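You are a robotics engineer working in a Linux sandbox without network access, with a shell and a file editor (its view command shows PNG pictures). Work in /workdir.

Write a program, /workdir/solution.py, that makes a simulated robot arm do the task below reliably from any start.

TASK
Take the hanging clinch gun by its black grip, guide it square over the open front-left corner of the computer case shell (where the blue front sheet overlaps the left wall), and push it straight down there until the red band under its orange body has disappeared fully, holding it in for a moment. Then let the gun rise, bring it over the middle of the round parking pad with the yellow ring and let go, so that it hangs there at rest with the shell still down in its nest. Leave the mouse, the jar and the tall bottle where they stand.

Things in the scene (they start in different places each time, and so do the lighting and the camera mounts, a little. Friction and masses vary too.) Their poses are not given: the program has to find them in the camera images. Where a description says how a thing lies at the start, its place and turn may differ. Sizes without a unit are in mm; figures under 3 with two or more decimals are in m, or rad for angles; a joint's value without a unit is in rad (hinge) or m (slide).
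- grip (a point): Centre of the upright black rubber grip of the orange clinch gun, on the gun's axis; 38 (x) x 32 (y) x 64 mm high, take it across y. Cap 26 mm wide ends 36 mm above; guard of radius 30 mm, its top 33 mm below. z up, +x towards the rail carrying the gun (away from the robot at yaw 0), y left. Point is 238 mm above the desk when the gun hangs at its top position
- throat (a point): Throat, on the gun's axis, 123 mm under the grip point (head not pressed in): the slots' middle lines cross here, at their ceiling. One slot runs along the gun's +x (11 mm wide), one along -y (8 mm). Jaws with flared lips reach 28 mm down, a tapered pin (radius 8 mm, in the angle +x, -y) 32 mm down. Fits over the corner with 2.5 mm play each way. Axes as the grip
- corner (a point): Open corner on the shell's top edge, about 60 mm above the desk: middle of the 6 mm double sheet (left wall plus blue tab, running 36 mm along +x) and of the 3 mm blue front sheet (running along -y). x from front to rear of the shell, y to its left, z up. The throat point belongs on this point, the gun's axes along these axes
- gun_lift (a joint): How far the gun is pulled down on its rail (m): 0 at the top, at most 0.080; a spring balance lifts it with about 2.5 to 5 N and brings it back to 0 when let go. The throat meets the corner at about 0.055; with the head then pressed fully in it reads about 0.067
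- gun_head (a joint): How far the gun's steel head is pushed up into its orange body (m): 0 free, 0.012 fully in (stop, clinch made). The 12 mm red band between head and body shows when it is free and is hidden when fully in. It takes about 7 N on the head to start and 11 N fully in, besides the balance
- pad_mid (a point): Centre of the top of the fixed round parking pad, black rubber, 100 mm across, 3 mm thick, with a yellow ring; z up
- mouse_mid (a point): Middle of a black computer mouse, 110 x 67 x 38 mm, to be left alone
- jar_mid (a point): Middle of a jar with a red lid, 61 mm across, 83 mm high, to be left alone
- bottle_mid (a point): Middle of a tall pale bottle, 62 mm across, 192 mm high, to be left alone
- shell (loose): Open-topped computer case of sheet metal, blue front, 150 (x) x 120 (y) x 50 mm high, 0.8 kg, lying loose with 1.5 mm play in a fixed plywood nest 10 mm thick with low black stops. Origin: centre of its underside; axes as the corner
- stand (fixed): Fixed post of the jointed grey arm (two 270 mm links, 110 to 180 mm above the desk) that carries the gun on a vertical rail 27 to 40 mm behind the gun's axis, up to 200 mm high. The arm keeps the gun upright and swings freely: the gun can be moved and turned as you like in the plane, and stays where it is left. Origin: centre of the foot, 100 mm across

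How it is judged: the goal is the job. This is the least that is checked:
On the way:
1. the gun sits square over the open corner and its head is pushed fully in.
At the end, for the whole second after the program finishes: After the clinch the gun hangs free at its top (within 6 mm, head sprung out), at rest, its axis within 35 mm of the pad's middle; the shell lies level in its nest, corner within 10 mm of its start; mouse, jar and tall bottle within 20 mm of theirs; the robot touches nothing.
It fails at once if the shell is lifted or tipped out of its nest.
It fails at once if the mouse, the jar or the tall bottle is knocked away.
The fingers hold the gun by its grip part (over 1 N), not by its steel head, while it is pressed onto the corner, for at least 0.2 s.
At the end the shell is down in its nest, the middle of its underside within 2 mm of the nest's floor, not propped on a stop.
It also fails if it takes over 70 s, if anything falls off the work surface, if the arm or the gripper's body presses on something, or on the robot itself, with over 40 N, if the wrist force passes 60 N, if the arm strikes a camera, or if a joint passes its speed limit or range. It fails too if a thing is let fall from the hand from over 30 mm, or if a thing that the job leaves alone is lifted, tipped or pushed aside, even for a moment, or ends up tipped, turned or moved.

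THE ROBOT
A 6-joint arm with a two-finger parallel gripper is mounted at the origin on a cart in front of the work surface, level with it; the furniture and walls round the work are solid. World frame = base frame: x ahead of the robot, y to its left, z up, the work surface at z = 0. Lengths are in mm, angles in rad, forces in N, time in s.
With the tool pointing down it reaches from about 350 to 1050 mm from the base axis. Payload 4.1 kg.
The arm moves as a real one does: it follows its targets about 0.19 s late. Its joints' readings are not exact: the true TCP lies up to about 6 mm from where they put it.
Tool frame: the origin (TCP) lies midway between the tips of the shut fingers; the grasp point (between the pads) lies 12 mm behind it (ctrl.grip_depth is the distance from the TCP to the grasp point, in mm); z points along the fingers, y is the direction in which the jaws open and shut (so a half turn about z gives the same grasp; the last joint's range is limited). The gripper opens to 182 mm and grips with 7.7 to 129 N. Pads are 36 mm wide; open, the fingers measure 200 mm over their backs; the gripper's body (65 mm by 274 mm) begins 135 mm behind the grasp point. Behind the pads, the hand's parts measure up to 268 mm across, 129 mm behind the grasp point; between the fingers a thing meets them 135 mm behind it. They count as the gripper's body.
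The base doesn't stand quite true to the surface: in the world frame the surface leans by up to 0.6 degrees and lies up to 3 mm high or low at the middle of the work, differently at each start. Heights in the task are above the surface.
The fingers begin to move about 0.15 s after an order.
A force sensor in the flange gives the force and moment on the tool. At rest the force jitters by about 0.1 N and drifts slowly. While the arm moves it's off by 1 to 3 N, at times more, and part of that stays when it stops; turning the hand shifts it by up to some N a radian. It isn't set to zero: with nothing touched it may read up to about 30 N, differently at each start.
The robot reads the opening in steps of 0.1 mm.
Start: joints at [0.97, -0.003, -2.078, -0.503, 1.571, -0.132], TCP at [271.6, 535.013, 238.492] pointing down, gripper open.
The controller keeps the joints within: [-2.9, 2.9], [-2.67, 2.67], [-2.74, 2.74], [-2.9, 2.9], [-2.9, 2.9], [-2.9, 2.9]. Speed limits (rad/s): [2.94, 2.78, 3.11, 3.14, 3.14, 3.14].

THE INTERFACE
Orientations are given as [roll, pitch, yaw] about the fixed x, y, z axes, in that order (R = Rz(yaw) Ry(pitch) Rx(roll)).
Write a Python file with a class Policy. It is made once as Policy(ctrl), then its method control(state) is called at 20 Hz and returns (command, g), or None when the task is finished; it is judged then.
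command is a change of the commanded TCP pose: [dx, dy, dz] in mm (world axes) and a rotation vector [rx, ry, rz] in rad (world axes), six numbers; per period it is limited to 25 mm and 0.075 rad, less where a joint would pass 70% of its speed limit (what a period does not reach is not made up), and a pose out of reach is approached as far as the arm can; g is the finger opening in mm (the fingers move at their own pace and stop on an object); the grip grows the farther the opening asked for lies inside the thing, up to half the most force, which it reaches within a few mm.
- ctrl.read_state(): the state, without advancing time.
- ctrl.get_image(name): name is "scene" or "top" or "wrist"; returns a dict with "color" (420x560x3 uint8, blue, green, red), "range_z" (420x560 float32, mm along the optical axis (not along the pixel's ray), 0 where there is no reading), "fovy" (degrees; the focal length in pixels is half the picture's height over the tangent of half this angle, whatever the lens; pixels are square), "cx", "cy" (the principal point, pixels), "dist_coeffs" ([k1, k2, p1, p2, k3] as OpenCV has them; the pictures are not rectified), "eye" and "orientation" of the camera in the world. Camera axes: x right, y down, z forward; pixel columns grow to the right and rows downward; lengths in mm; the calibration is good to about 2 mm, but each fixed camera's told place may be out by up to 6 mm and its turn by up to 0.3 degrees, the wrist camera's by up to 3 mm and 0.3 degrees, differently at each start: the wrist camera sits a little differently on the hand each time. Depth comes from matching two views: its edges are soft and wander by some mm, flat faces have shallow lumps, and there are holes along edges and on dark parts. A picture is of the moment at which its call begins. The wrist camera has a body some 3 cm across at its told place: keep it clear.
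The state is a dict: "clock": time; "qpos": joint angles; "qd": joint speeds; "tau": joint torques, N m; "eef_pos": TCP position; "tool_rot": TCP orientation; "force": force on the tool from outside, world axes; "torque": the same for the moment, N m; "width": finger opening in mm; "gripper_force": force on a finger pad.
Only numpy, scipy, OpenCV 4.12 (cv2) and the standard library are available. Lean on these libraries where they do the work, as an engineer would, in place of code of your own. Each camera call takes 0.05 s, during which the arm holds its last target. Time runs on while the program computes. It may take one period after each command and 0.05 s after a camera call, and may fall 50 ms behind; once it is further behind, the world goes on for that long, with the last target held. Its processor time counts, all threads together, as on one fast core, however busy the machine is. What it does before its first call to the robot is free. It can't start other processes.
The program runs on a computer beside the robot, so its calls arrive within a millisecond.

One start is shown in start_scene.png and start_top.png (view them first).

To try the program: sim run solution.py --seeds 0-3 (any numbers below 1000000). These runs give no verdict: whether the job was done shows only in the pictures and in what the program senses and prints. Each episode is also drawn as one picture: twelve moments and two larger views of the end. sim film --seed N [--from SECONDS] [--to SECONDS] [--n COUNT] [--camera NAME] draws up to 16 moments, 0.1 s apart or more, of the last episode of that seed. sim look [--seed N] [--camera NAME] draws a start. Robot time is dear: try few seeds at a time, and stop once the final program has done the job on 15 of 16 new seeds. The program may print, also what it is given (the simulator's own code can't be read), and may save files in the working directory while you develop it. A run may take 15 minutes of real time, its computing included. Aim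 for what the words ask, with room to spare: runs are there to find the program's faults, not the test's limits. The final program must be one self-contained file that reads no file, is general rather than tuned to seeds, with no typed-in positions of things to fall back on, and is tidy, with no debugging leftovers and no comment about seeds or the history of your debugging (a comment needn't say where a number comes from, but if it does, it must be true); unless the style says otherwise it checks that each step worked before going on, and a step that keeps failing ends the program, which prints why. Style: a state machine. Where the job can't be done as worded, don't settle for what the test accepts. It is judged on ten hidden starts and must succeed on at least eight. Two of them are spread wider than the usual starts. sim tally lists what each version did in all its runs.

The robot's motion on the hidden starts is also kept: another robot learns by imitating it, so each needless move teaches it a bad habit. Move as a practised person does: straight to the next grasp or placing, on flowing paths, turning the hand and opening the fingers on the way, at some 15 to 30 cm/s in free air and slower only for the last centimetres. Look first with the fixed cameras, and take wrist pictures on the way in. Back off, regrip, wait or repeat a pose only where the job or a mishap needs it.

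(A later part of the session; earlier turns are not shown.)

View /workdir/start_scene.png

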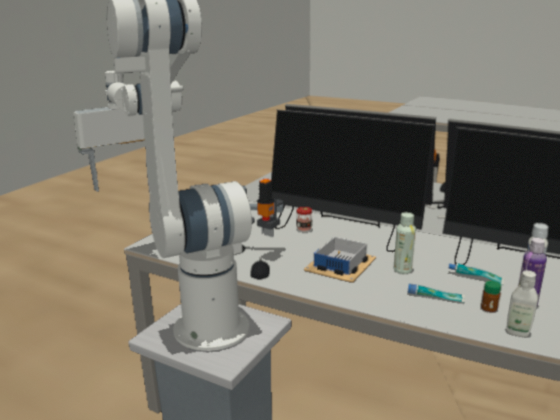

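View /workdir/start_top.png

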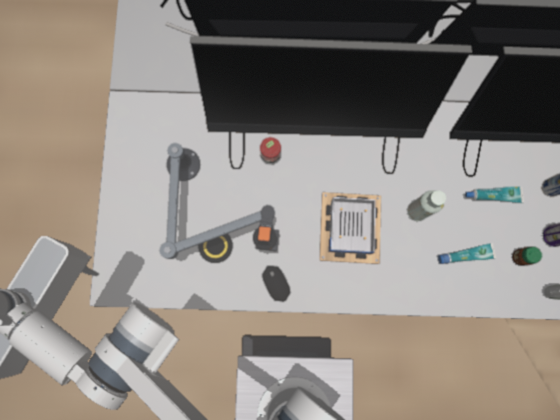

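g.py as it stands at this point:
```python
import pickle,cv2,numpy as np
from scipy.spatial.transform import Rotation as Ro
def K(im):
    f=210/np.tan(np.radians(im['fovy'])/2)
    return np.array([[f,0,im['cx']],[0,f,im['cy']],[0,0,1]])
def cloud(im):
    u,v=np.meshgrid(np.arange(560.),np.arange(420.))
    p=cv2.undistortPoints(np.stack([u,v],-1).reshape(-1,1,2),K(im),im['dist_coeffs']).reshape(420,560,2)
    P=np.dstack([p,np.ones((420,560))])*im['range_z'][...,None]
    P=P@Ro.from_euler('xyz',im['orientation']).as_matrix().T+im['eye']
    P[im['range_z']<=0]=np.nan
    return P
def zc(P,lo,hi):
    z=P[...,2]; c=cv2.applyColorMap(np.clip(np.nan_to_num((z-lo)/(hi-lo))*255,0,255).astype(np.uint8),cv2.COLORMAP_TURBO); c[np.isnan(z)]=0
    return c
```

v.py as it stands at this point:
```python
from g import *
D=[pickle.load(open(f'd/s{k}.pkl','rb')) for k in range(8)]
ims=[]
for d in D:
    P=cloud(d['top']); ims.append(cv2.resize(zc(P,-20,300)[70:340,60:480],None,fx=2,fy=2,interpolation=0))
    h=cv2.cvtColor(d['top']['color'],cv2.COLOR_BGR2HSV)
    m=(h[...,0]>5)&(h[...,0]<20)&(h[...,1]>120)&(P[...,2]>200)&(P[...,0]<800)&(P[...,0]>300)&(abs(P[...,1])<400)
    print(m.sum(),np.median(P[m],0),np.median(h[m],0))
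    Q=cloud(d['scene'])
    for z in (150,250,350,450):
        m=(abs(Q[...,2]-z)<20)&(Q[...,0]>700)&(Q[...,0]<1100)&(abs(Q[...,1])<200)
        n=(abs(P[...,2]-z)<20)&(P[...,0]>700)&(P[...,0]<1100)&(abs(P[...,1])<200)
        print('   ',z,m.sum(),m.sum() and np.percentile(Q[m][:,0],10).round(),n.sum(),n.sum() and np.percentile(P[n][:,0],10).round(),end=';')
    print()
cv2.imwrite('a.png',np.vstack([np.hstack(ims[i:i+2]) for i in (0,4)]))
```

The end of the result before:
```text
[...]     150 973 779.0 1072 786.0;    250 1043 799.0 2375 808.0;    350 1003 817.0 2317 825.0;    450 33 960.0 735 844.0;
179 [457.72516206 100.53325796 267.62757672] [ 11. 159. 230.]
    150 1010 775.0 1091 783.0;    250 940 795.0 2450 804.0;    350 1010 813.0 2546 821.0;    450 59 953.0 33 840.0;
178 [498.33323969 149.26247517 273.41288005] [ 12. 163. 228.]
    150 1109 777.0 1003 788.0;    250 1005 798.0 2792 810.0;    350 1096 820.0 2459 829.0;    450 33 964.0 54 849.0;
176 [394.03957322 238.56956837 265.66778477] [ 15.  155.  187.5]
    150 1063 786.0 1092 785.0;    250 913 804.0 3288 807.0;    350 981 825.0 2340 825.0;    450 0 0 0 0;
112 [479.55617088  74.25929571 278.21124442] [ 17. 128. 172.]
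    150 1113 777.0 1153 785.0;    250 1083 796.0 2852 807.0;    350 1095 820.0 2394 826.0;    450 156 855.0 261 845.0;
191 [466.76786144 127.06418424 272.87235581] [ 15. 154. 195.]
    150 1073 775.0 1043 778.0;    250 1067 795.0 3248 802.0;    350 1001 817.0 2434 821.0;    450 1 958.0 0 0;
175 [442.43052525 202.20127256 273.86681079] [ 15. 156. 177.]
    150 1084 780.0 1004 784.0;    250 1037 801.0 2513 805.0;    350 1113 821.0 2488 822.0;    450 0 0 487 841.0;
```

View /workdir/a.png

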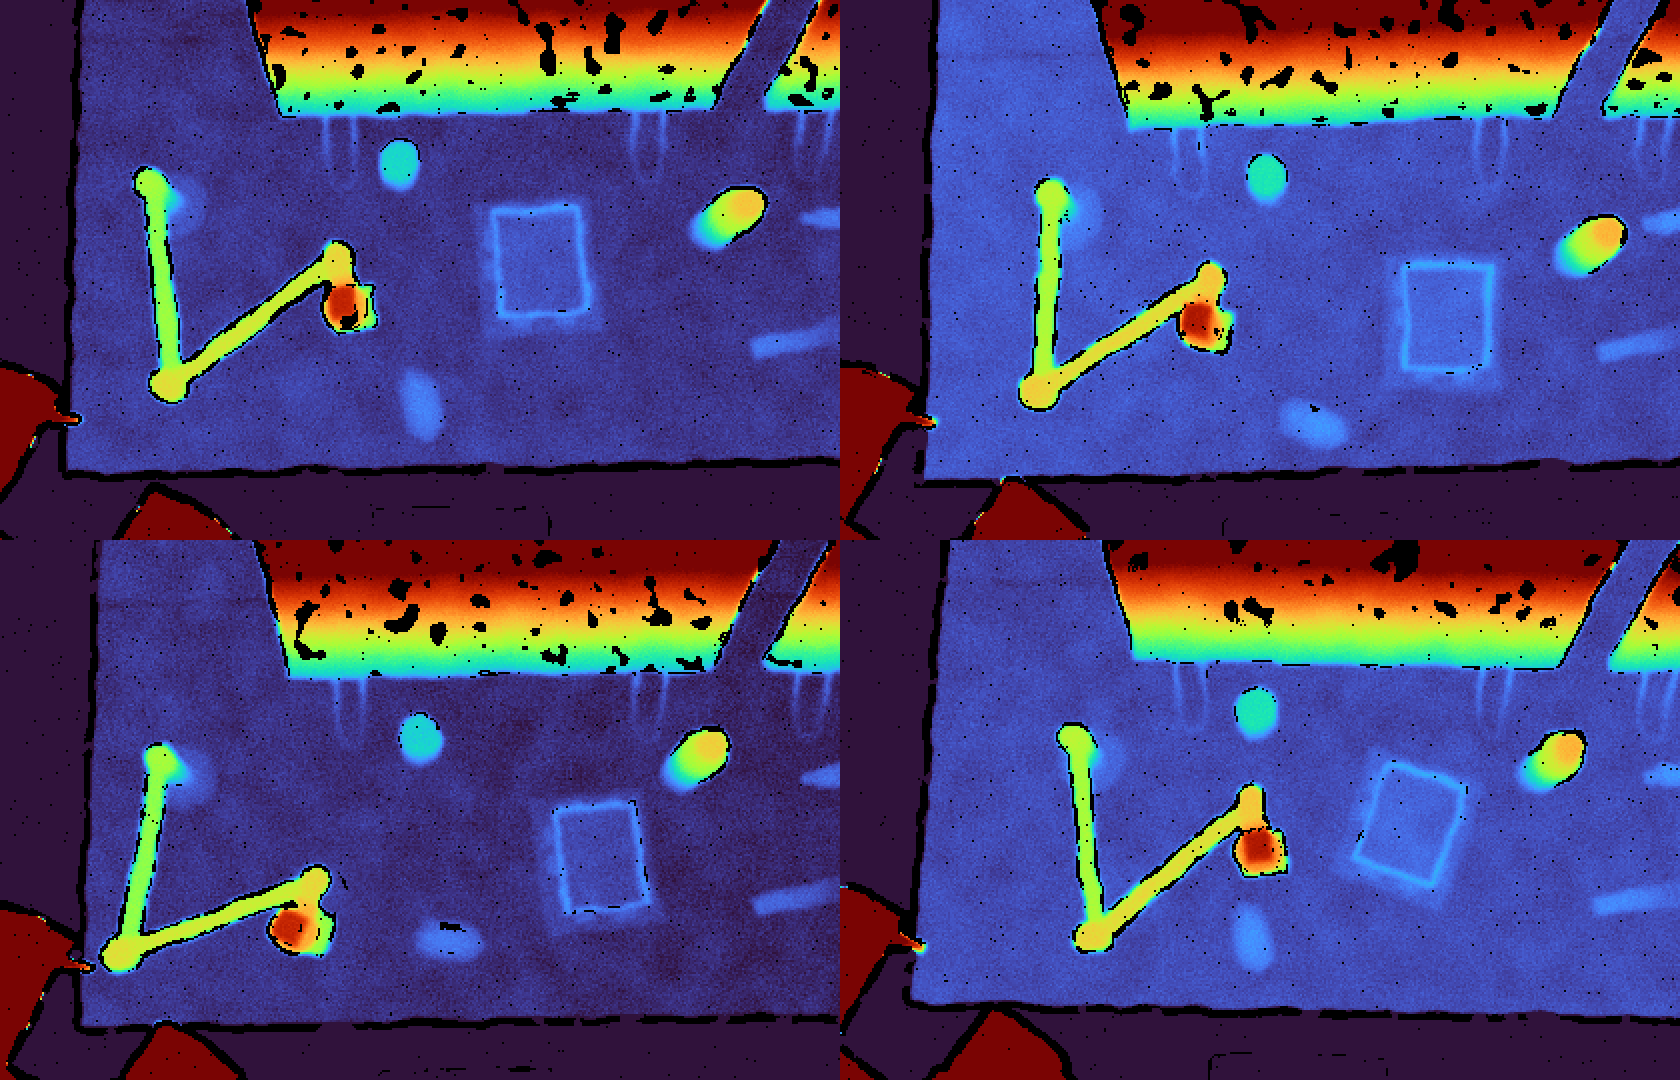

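```bash
cd /workdir; cat > probe2.py <<'E'
import numpy as np, pickle, os, glob, cv2, random
from scipy.spatial.transform import Rotation as Ro
def K(im):
    f=210/np.tan(np.radians(im['fovy'])/2)
    return np.array([[f,0,im['cx']],[0,f,im['cy']],[0,0,1]])
def rays(im):
    u,v=np.meshgrid(np.arange(560.),np.arange(420.))
    p=cv2.undistortPoints(np.stack([u,v],-1).reshape(-1,1,2),K(im),im['dist_coeffs']).reshape(420,560,2)
    return np.dstack([p,np.ones((420,560))])@Ro.from_euler('xyz',im['orientation']).as_matrix().T
def coarse(im):
    r=rays(im); P=r*im['range_z'][...,None]+im['eye']
    at=lambda m,z:(im['eye']+r[m]*((z-im['eye'][2])/r[m][:,2:]))[:,:2]
    h=cv2.cvtColor(im['color'],cv2.COLOR_BGR2HSV)
    W=(P[...,0]<760)&(P[...,0]>290)&(abs(P[...,1])<450)&(im['range_z']>0)
    m=(h[...,0]>5)&(h[...,0]<22)&(h[...,1]>100)&(P[...,2]>230)&W
    cap=at(m,274).mean(0)
    d=np.linalg.norm(P[...,:2]-cap,axis=2)
    m=W&(P[...,2]>165)&(d>45)&(d<75)&(P[...,0]>cap[0]+30)
    v=P[m][:,:2].mean(0)-cap
    m=(h[...,0]>10)&(h[...,0]<40)&(h[...,1]>55)&(h[...,2]>110)&(P[...,2]<40)&(P[...,2]>-20)&W&(P[...,1]<cap[1]-30)
    n,l,s,_=cv2.connectedComponentsWithStats(cv2.dilate(m.astype(np.uint8),np.ones((5,5))))
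    m&=l==1+np.argmax(s[1:,4])
    c,sz,a=cv2.minAreaRect(at(m,10).astype(np.float32))
    a=np.radians((a+45)%90-45)
    return cap,np.arctan2(v[1],v[0]),np.array(c),a,sz
class Policy:
    def __init__(s, ctrl):
        s.c=ctrl; s.g=s.run(); s.log=[]; s.ims=[]
    def control(s, st):
        s.st=st; s.log.append(st)
        return next(s.g,None)
    def snap(s,tag,n='wrist'):
        st=s.c.read_state(); s.ims.append((tag,n,st,s.c.get_image(n)))
    def go(s,pts,yaw,T,g,tag,every=6):
        pts=np.array([s.p]+pts); y0=s.yaw; N=int(T*20)
        for i in range(1,N+1):
            t=i/N; u=t*t*(3-2*t); q=pts
            while len(q)>1: q=q[:-1]*(1-u)+q[1:]*u
            y=y0+(yaw-y0)*u
            c=np.r_[q[0]-s.p,0,0,y-s.yaw]; s.p=q[0]; s.yaw=y
            yield c,g
            if i%every==0 and t>.3: s.snap(tag)
    def wait(s,n,g):
        for i in range(n): yield np.zeros(6),g
    def run(s):
        s.p=s.st['eef_pos'].copy(); s.yaw=s.st['tool_rot'][2]
        s.snap('t','top'); cap,gy,c,a,sz=coarse(s.ims[0][3]); print(cap,gy,c,a,sz)
        yield from s.go([[*s.p[:2],340],[*cap,340],[*cap,310]],gy,2.4,90,'app')
        yield from s.wait(10,90); s.snap('hover')
        yield from s.go([[*cap,228]],gy,1,90,'down',100)
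        yield from s.wait(10,90); s.snap('down')
        yield from s.wait(25,20); s.snap('held'); s.snap('held','scene')
        R=np.array([[np.cos(a),-np.sin(a)],[np.sin(a),np.cos(a)]])
        k=c+R@[-73.5,60]
        yield from s.go([[*k,228]],a,1.6,20,'carry')
        yield from s.wait(10,20); s.snap('over'); s.snap('over','scene'); s.snap('over','top')
        yield from s.go([[*k,210]],a,.6,20,'carry',100)
        yield from s.wait(10,20); s.snap('low')
        pickle.dump((s.log,s.ims),open(f'd/e{int(cap[0])}.pkl','wb'))
E
python3 -c "
from probe2 import *
for k in range(8): print(coarse(pickle.load(open(f'd/s{k}.pkl','rb'))['top']))"
```

```text
(array([475.42040968, 171.3543796 ]), np.float64(0.2510826004684399), array([552.27258301, -90.19894409]), np.float64(0.05929017589146185), (197.85658264160156, 170.1854705810547))
(array([466.1139329 , 159.19546473]), np.float64(0.14559177628653358), array([ 489.54309082, -180.75679016]), np.float64(-0.048423192836474754), (167.25901794433594, 198.2555694580078))
(array([457.26898951, 101.28955443]), np.float64(0.05169819757301643), array([571.70959473, -89.26894379]), np.float64(-0.1745612878650423), (168.5447235107422, 197.1723175048828))
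(array([498.612209  , 148.14579292]), np.float64(0.32344415193455195), array([ 587.57720947, -114.53734589]), np.float64(0.13611275683199917), (198.18655395507812, 168.71302795410156))
(array([392.82213567, 237.35706917]), np.float64(-0.25910519124306586), array([ 497.57424927, -173.55203247]), np.float64(0.09362971983981093), (194.57366943359375, 167.7265625))
(array([479.17647455,  74.15246263]), np.float64(0.42082240447320596), array([ 543.6529541 , -140.18165588]), np.float64(-0.33523485643559386), (166.8958282470703, 194.85572814941406))
(array([466.05287961, 127.94268214]), np.float64(0.19894558789521186), array([519.20324707, -25.36351013]), np.float64(0.1966165061038857), (194.09304809570312, 164.6556396484375))
(array([441.68916738, 201.36486464]), np.float64(0.05053816818178227), array([554.20251465, -17.18434143]), np.float64(-0.031689619601125374), (167.56788635253906, 197.0278778076172))
```

```bash
cd /workdir; sed -i 's/np.arctan2(v\[1\],v\[0\]),np/np.arctan2(v[1],v[0])-.2,np/' probe2.py; sim run probe2.py --seeds 1-2; ls d pics
```

```text
seed 1: ran (11.1 s)
  peaks (forces smoothed over 0.04 s; joint_speed as a share of its limit): {'wrist_N': 4.8, 'joint_speed': 0.24}
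  printed:
    [475.82284202 172.13648633] 0.042414732247849224 [552.6439209  -90.22859192] 0.058488564403348 (197.23431396484375, 170.17990112304688)
seed 2: ran (11.1 s)
  peaks (forces smoothed over 0.04 s; joint_speed as a share of its limit): {'wrist_N': 16.41, 'joint_speed': 0.25}
  printed:
    [465.944594   158.93180107] -0.07037372742267925 [ 489.56933594 -180.75726318] -0.048439171803015234 (167.2576446533203, 198.20518493652344)
seed 1 drawn, picture: /workdir/pics/film_10_1.png
seed 2 drawn, picture: /workdir/pics/film_10_2.png
2 run
d:
e465.pkl
e475.pkl
s0.pkl
s1.pkl
s2.pkl
s3.pkl
s4.pkl
s5.pkl
s6.pkl
s7.pkl

pics:
film_10_1.png
film_10_2.png
```

```bash
cd /workdir; cat > v.py <<'E'
from g import *
np.set_printoptions(precision=2,suppress=True,linewidth=160)
log,ims=pickle.load(open('d/e475.pkl','rb'))
W=[i for i in ims if i[1]=='wrist']
o=[]
for t,n,st,im in W:
    c=im['color'].copy(); cv2.putText(c,f"{t} {st['clock']:.2f} {st['eef_pos'].round()}",(5,410),0,.6,(255,255,255)); o.append(c)
while len(o)%3:o.append(o[0]*0)
cv2.imwrite('a.png',np.vstack([np.hstack(o[i:i+3]) for i in range(0,len(o),3)]))
for f in ('475','465'):
  log,ims=pickle.load(open(f'd/e{f}.pkl','rb'))
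  for s in log[::4]: print(f"{s['clock']:.2f}",s['eef_pos'],s['tool_rot'],s['force']-log[0]['force'],s['torque']-log[0]['torque'],s['width'],round(s['gripper_force'],1))
E
python3 v.py
```

View /workdir/a.png

View /workdir/pics/film_10_2.png

```text
0.00 [271.32 534.62 237.76] [-3.14  0.    1.1 ] [0. 0. 0.] [0. 0. 0.] 182.1 0.0
0.25 [271.32 534.61 237.77] [-3.14  0.    1.1 ] [ 0.09  0.25 -0.66] [ 0.01 -0.01  0.01] 176.7 0.0
0.45 [269.95 532.62 242.95] [-3.14  0.01  1.07] [-0.39  0.27 -0.63] [-0.02 -0.04 -0.01] 130.49999999999997 0.0
0.65 [273.62 528.07 261.48] [-3.14  0.    1.02] [-0.79  0.97 -1.2 ] [ 0.05  0.04 -0.  ] 91.94999999999999 0.0
0.85 [286.98 507.15 281.42] [-3.14 -0.    0.93] [-2.35 -0.12 -1.09] [ 0.07  0.07 -0.  ] 90.0 0.0
1.10 [317.8  464.7  311.94] [-3.14 -0.02  0.8 ] [-3.18 -0.07  0.91] [ 0.04  0.05 -0.02] 90.0 0.0
1.30 [344.7  416.12 323.29] [-3.14 -0.01  0.69] [-3.72 -0.11  1.65] [ 0.07  0.08 -0.03] 90.0 0.0
1.55 [383.9  347.04 333.74] [-3.14 -0.01  0.55] [-4.25  0.53  0.21] [ 0.08  0.11 -0.02] 90.0 0.0
1.80 [423.91 275.85 336.78] [-3.14 -0.02  0.4 ] [-5.4  -0.67  1.39] [-0.07  0.04 -0.03] 90.0 0.0
2.00 [447.05 231.82 334.9 ] [-3.14 -0.01  0.3 ] [-4.92 -1.01 -0.67] [-0.02  0.03 -0.04] 90.0 0.0
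2.25 [465.72 194.28 330.14] [-3.14 -0.01  0.19] [-4.71 -0.51  0.25] [-0.01  0.03 -0.06] 90.0 0.0
2.50 [473.5  176.92 316.57] [ 3.14 -0.    0.11] [-6.24 -0.55 -0.25] [-0.01  0.03 -0.06] 90.0 0.0
2.70 [475.6  173.45 312.74] [-3.14 -0.    0.06] [-6.95 -0.75  0.46] [ 0.03  0.05 -0.05] 90.0 0.0
2.95 [475.97 172.74 310.96] [3.14 0.   0.04] [-7.31 -0.39  0.03] [ 0.03  0.05 -0.04] 90.0 0.0
3.15 [476.09 172.63 310.88] [-3.14 -0.    0.04] [-7.09 -0.31  0.34] [ 0.07  0.07 -0.04] 90.0 0.0
3.40 [476.14 172.56 310.75] [-3.14 -0.    0.04] [-7.26 -0.35  0.66] [ 0.05  0.06 -0.05] 90.0 0.0
3.60 [476.69 172.66 306.69] [-3.14 -0.    0.04] [-6.76 -0.59 -0.02] [ 0.03  0.04 -0.06] 90.0 0.0
3.80 [476.4  172.59 290.05] [-3.14 -0.    0.04] [-6.27 -0.6   0.53] [ 0.05  0.05 -0.07] 90.0 0.0
4.00 [476.03 172.51 266.76] [3.14 0.   0.04] [-7.28 -0.27 -0.38] [ 0.06  0.06 -0.07] 90.0 0.0
4.20 [475.54 172.41 244.34] [3.14 0.   0.04] [-7.13 -1.19 -0.1 ] [ 0.04  0.04 -0.05] 90.0 0.0
4.40 [475.39 172.38 230.97] [3.14 0.   0.04] [-7.21 -0.57  0.09] [ 0.04  0.05 -0.06] 90.0 0.0
4.60 [476.23 172.55 229.35] [-3.14 -0.    0.04] [-6.72 -0.84  0.07] [ 0.05  0.05 -0.07] 90.0 0.0
4.80 [476.32 172.56 229.28] [-3.14 -0.    0.04] [-6.92 -0.49  0.28] [ 0.04  0.05 -0.06] 90.0 0.0
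5.05 [476.21 172.54 229.1 ] [-3.14 -0.    0.04] [-7.19 -0.75  0.62] [ 0.05  0.03 -0.06] 84.6 0.0
5.25 [476.13 172.51 228.56] [3.14 0.   0.04] [-6.36 -0.73  0.19] [ 0.02 -0.03 -0.05] 38.25 0.0
5.45 [476.11 172.51 228.55] [3.14 0.   0.04] [-7.21 -0.86  0.37] [-0.08  0.08 -0.08] 31.65 64.5
5.65 [476.11 172.51 228.55] [3.14 0.   0.04] [-7.1  -0.47  0.3 ] [-0.    0.04 -0.06] 31.65 64.5
5.85 [476.11 172.52 228.55] [3.14 0.   0.04] [-6.97 -0.4   0.47] [-0.01  0.02 -0.06] 31.65 64.5
6.05 [476.12 172.52 228.55] [3.14 0.   0.04] [-6.92 -0.24  0.39] [-0.    0.04 -0.06] 31.65 64.5
6.35 [476.13 172.49 228.56] [-3.14  0.    0.04] [-7.64  0.65  0.22] [ 0.29  0.15 -0.01] 31.65 64.5
6.55 [476.17 164.68 226.31] [3.14 0.   0.04] [-6.89  1.82  2.55] [ 0.32 -0.17 -0.04] 31.65 64.5
6.75 [477.79 143.54 228.66] [-3.14 -0.    0.04] [-5.15  0.71 -2.78] [ 0.15  0.08 -0.06] 31.65 64.5
7.00 [476.71 107.94 228.65] [-3.14 -0.    0.05] [-7.18  0.67 -2.57] [ 0.3   0.26 -0.03] 31.65 64.5
7.25 [476.73  66.14 228.7 ] [ 3.14 -0.    0.05] [-6.99 -1.85 -3.45] [-0.04  0.22 -0.07] 31.65 64.5
7.45 [476.62  35.88 228.69] [ 3.14 -0.    0.05] [-6.42  0.71 -1.65] [ 0.4   0.26 -0.02] 31.65 64.5
7.70 [476.38  -0.3  228.67] [ 3.14 -0.    0.05] [-6.9  -0.46 -1.51] [ 0.41  0.22 -0.04] 31.65 64.5
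7.95 [475.6  -25.29 228.61] [ 3.14 -0.    0.06] [-5.88 -1.15  0.39] [ 0.21  0.17 -0.07] 31.65 64.5
8.15 [475.12 -32.75 228.6 ] [ 3.14 -0.    0.06] [-6.57 -0.48  0.56] [ 0.34  0.17 -0.06] 31.65 64.5
8.35 [475.04 -33.66 228.58] [ 3.14 -0.    0.06] [-6.77 -0.07  0.72] [ 0.4   0.14 -0.06] 31.65 64.5
8.70 [474.83 -33.82 227.35] [-3.14  0.    0.06] [-7.02 -0.02  2.98] [ 0.36 -0.02 -0.04] 31.65 64.5
8.90 [474.66 -33.86 226.39] [-3.14  0.    0.06] [-6.95 -0.42  3.53] [ 0.23 -0.19 -0.06] 31.65 64.5
9.10 [479.57 -35.06 225.43] [ 3.14 -0.01  0.06] [-6.07 -1.15  4.71] [ 0.45  0.24 -0.04] 31.65 64.5
9.30 [476.82 -34.43 214.49] [-3.14 -0.    0.06] [-6.61 -0.12  3.31] [ 0.31  0.13 -0.08] 31.65 64.5
9.50 [476.19 -34.28 211.24] [-3.14  0.    0.06] [-6.78 -0.76  3.26] [ 0.29  0.11 -0.04] 31.65 64.5
9.70 [476.25 -34.29 211.1 ] [ 3.14 -0.    0.06] [-6.68 -0.69  3.71] [ 0.33  0.11 -0.05] 31.65 64.5
0.00 [271.33 534.62 237.76] [-3.14  0.    1.1 ] [0. 0. 0.] [0. 0. 0.] 182.1 0.0
0.25 [271.33 534.62 237.77] [-3.14  0.    1.1 ] [ 0.08 -0.07 -0.09] [ 0.02 -0.02  0.01] 176.7 0.0
0.45 [269.93 532.59 242.97] [-3.14  0.01  1.07] [ 0.35 -0.25 -1.55] [ 0.01 -0.01  0.01] 130.49999999999997 0.0
0.65 [273.4  527.77 261.47] [-3.14  0.    1.01] [-1.32  1.34 -0.23] [ 0.1   0.03 -0.01] 91.94999999999999 0.0
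0.85 [285.45 506.94 281.54] [-3.14 -0.    0.91] [-0.92  0.37 -0.53] [0.08 0.07 0.  ] 90.0 0.0
1.10 [314.7  463.05 311.97] [-3.14 -0.02  0.77] [-0.47 -0.39  1.26] [ 0.08 -0.    0.  ] 90.0 0.0
1.30 [340.38 412.66 323.08] [-3.14 -0.01  0.65] [-1.04 -1.7  -0.63] [ 0.11  0.01 -0.  ] 90.0 0.0
1.55 [377.94 341.17 333.61] [-3.14 -0.01  0.49] [-1.17  0.45 -0.95] [ 0.15 -0.03  0.  ] 90.0 0.0
1.80 [416.25 267.5  336.68] [-3.14 -0.02  0.33] [-1.56 -1.66 -0.12] [-0.   -0.11 -0.02] 90.0 0.0
2.00 [438.61 222.06 334.51] [-3.14 -0.01  0.22] [-2.83 -0.35 -0.5 ] [ 0.05 -0.14 -0.  ] 90.0 0.0
2.25 [456.17 182.96 330.38] [-3.14 -0.01  0.1 ] [-2.95 -1.98  1.12] [ 0.08 -0.15 -0.02] 90.0 0.0
2.50 [463.71 164.14 316.93] [-3.14 -0.   -0.  ] [-2.25 -1.8  -0.55] [ 0.04 -0.16  0.  ] 90.0 0.0
2.70 [465.75 160.3  312.78] [-3.14 -0.   -0.05] [-2.63 -1.85  0.58] [ 0.06 -0.17  0.01] 90.0 0.0
2.95 [466.1  159.54 310.98] [-3.14 -0.   -0.07] [-2.65 -1.65  0.25] [ 0.09 -0.18 -0.  ] 90.0 0.0
3.15 [466.22 159.43 310.87] [-3.14 -0.   -0.07] [-2.04 -1.37  0.13] [ 0.12 -0.17 -0.  ] 90.0 0.0
3.40 [466.26 159.35 310.75] [-3.14 -0.   -0.07] [-2.49 -1.55  0.12] [ 0.1  -0.16 -0.  ] 90.0 0.0
3.60 [466.81 159.44 306.68] [-3.14 -0.   -0.07] [-2.42 -1.64  1.49] [ 0.08 -0.15  0.02] 90.0 0.0
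3.80 [466.52 159.38 290.05] [-3.14 -0.   -0.07] [-2.2  -0.94  1.6 ] [ 0.1  -0.19 -0.  ] 90.0 0.0
4.00 [466.16 159.31 266.78] [ 3.14  0.   -0.07] [-1.72 -0.68  0.29] [ 0.11 -0.16  0.02] 90.0 0.0
4.20 [465.65 159.22 244.34] [ 3.14  0.   -0.07] [-2.87 -1.18  0.3 ] [ 0.07 -0.17 -0.01] 90.0 0.0
4.40 [465.48 159.19 230.95] [ 3.14  0.   -0.07] [-2.28 -1.4  -0.41] [ 0.07 -0.17 -0.  ] 90.0 0.0
4.60 [466.34 159.33 229.34] [-3.14 -0.   -0.07] [-2.24 -1.32  0.63] [ 0.09 -0.16  0.02] 90.0 0.0
4.80 [466.44 159.35 229.28] [-3.14 -0.   -0.07] [-2.23 -1.31  0.56] [ 0.09 -0.16  0.01] 90.0 0.0
5.05 [466.33 159.34 229.09] [-3.14 -0.   -0.07] [-2.39 -1.28  0.83] [ 0.09 -0.17 -0.01] 84.6 0.0
5.25 [466.29 159.08 228.56] [ 3.14  0.   -0.07] [-0.19 -5.43 -0.01] [-0.71 -0.53 -0.  ] 38.4 0.8
5.45 [466.33 159.26 228.61] [ 3.14  0.   -0.07] [-2.33 -1.55 -1.55] [-0.17 -0.42  0.02] 33.15 62.4
5.65 [466.33 159.26 228.6 ] [ 3.14  0.   -0.07] [-2.49 -1.27 -1.8 ] [-0.17 -0.43 -0.01] 33.15 62.4
5.85 [466.34 159.26 228.62] [ 3.14  0.   -0.07] [-2.62 -1.62 -1.53] [-0.17 -0.42 -0.  ] 33.15 62.4
6.05 [466.33 159.25 228.61] [ 3.14  0.   -0.07] [-2.86 -1.34 -1.4 ] [-0.15 -0.42  0.01] 33.15 62.4
6.35 [466.31 159.11 228.53] [ 3.14  0.   -0.07] [-3.02  0.78  1.62] [ 0.16 -0.35  0.06] 33.15 62.3
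6.55 [465.32 148.84 226.79] [ 3.14  0.   -0.07] [-1.52  0.29  1.49] [ 0.09 -0.44  0.01] 32.99999999999999 62.4
6.75 [460.7  120.44 228.35] [-3.14 -0.   -0.07] [-1.05  0.66 -2.44] [ 0.2  -0.25  0.04] 32.99999999999999 62.4
7.00 [452.4   73.53 228.11] [ 3.14 -0.   -0.06] [-1.24  0.14 -4.53] [ 0.35 -0.25  0.03] 32.99999999999999 62.4
7.25 [442.81  17.63 227.83] [ 3.14 -0.   -0.06] [-2.8  -3.38 -6.62] [-0.16 -0.2  -0.01] 33.15 62.4
7.45 [435.66 -22.66 227.56] [ 3.14 -0.   -0.06] [-1.87 -0.57 -7.86] [ 0.45 -0.21  0.03] 32.99999999999999 62.4
7.70 [427.02 -70.93 227.27] [-3.14  0.   -0.05] [-1.92  0.11 -9.44] [ 0.45 -0.19  0.06] 32.99999999999999 62.4
7.95 [ 419.97 -104.5   227.18] [-3.14  0.   -0.05] [ -2.95  -2.29 -12.43] [ 0.21 -0.14  0.02] 32.99999999999999 62.4
8.15 [ 417.41 -114.25  226.8 ] [-3.14  0.   -0.05] [-2.   -1.57 -5.55] [ 0.17 -0.24  0.  ] 32.99999999999999 62.4
8.35 [ 417.74 -115.74  226.85] [-3.14  0.   -0.05] [-2.03 -0.74 -6.75] [ 0.25 -0.29  0.03] 32.99999999999999 62.4
8.70 [ 418.3  -116.28  227.24] [-3.14  0.   -0.05] [ -2.18  -0.95 -15.14] [ 0.26 -0.25  0.  ] 32.99999999999999 62.4
8.90 [ 418.33 -116.43  226.87] [-3.14  0.   -0.05] [-2.25 -1.37 -7.1 ] [-0.07 -0.32  0.02] 32.99999999999999 62.4
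9.10 [ 422.96 -118.65  226.23] [ 3.14 -0.01 -0.05] [-2.38 -1.21  3.3 ] [0.9  0.25 0.05] 33.15 62.4
9.30 [ 421.26 -117.85  216.23] [ 3.14 -0.   -0.05] [-2.24 -2.04  3.18] [ 0.46  0.12 -0.03] 33.15 62.5
9.50 [ 419.87 -117.18  211.8 ] [ 3.14 -0.   -0.05] [-2.22 -1.94  3.3 ] [ 0.22 -0.07 -0.04] 33.15 62.4
9.70 [ 419.69 -117.1   211.35] [ 3.14 -0.   -0.05] [-2.38 -2.05  3.78] [ 0.24 -0.09 -0.03] 33.15 62.5
```

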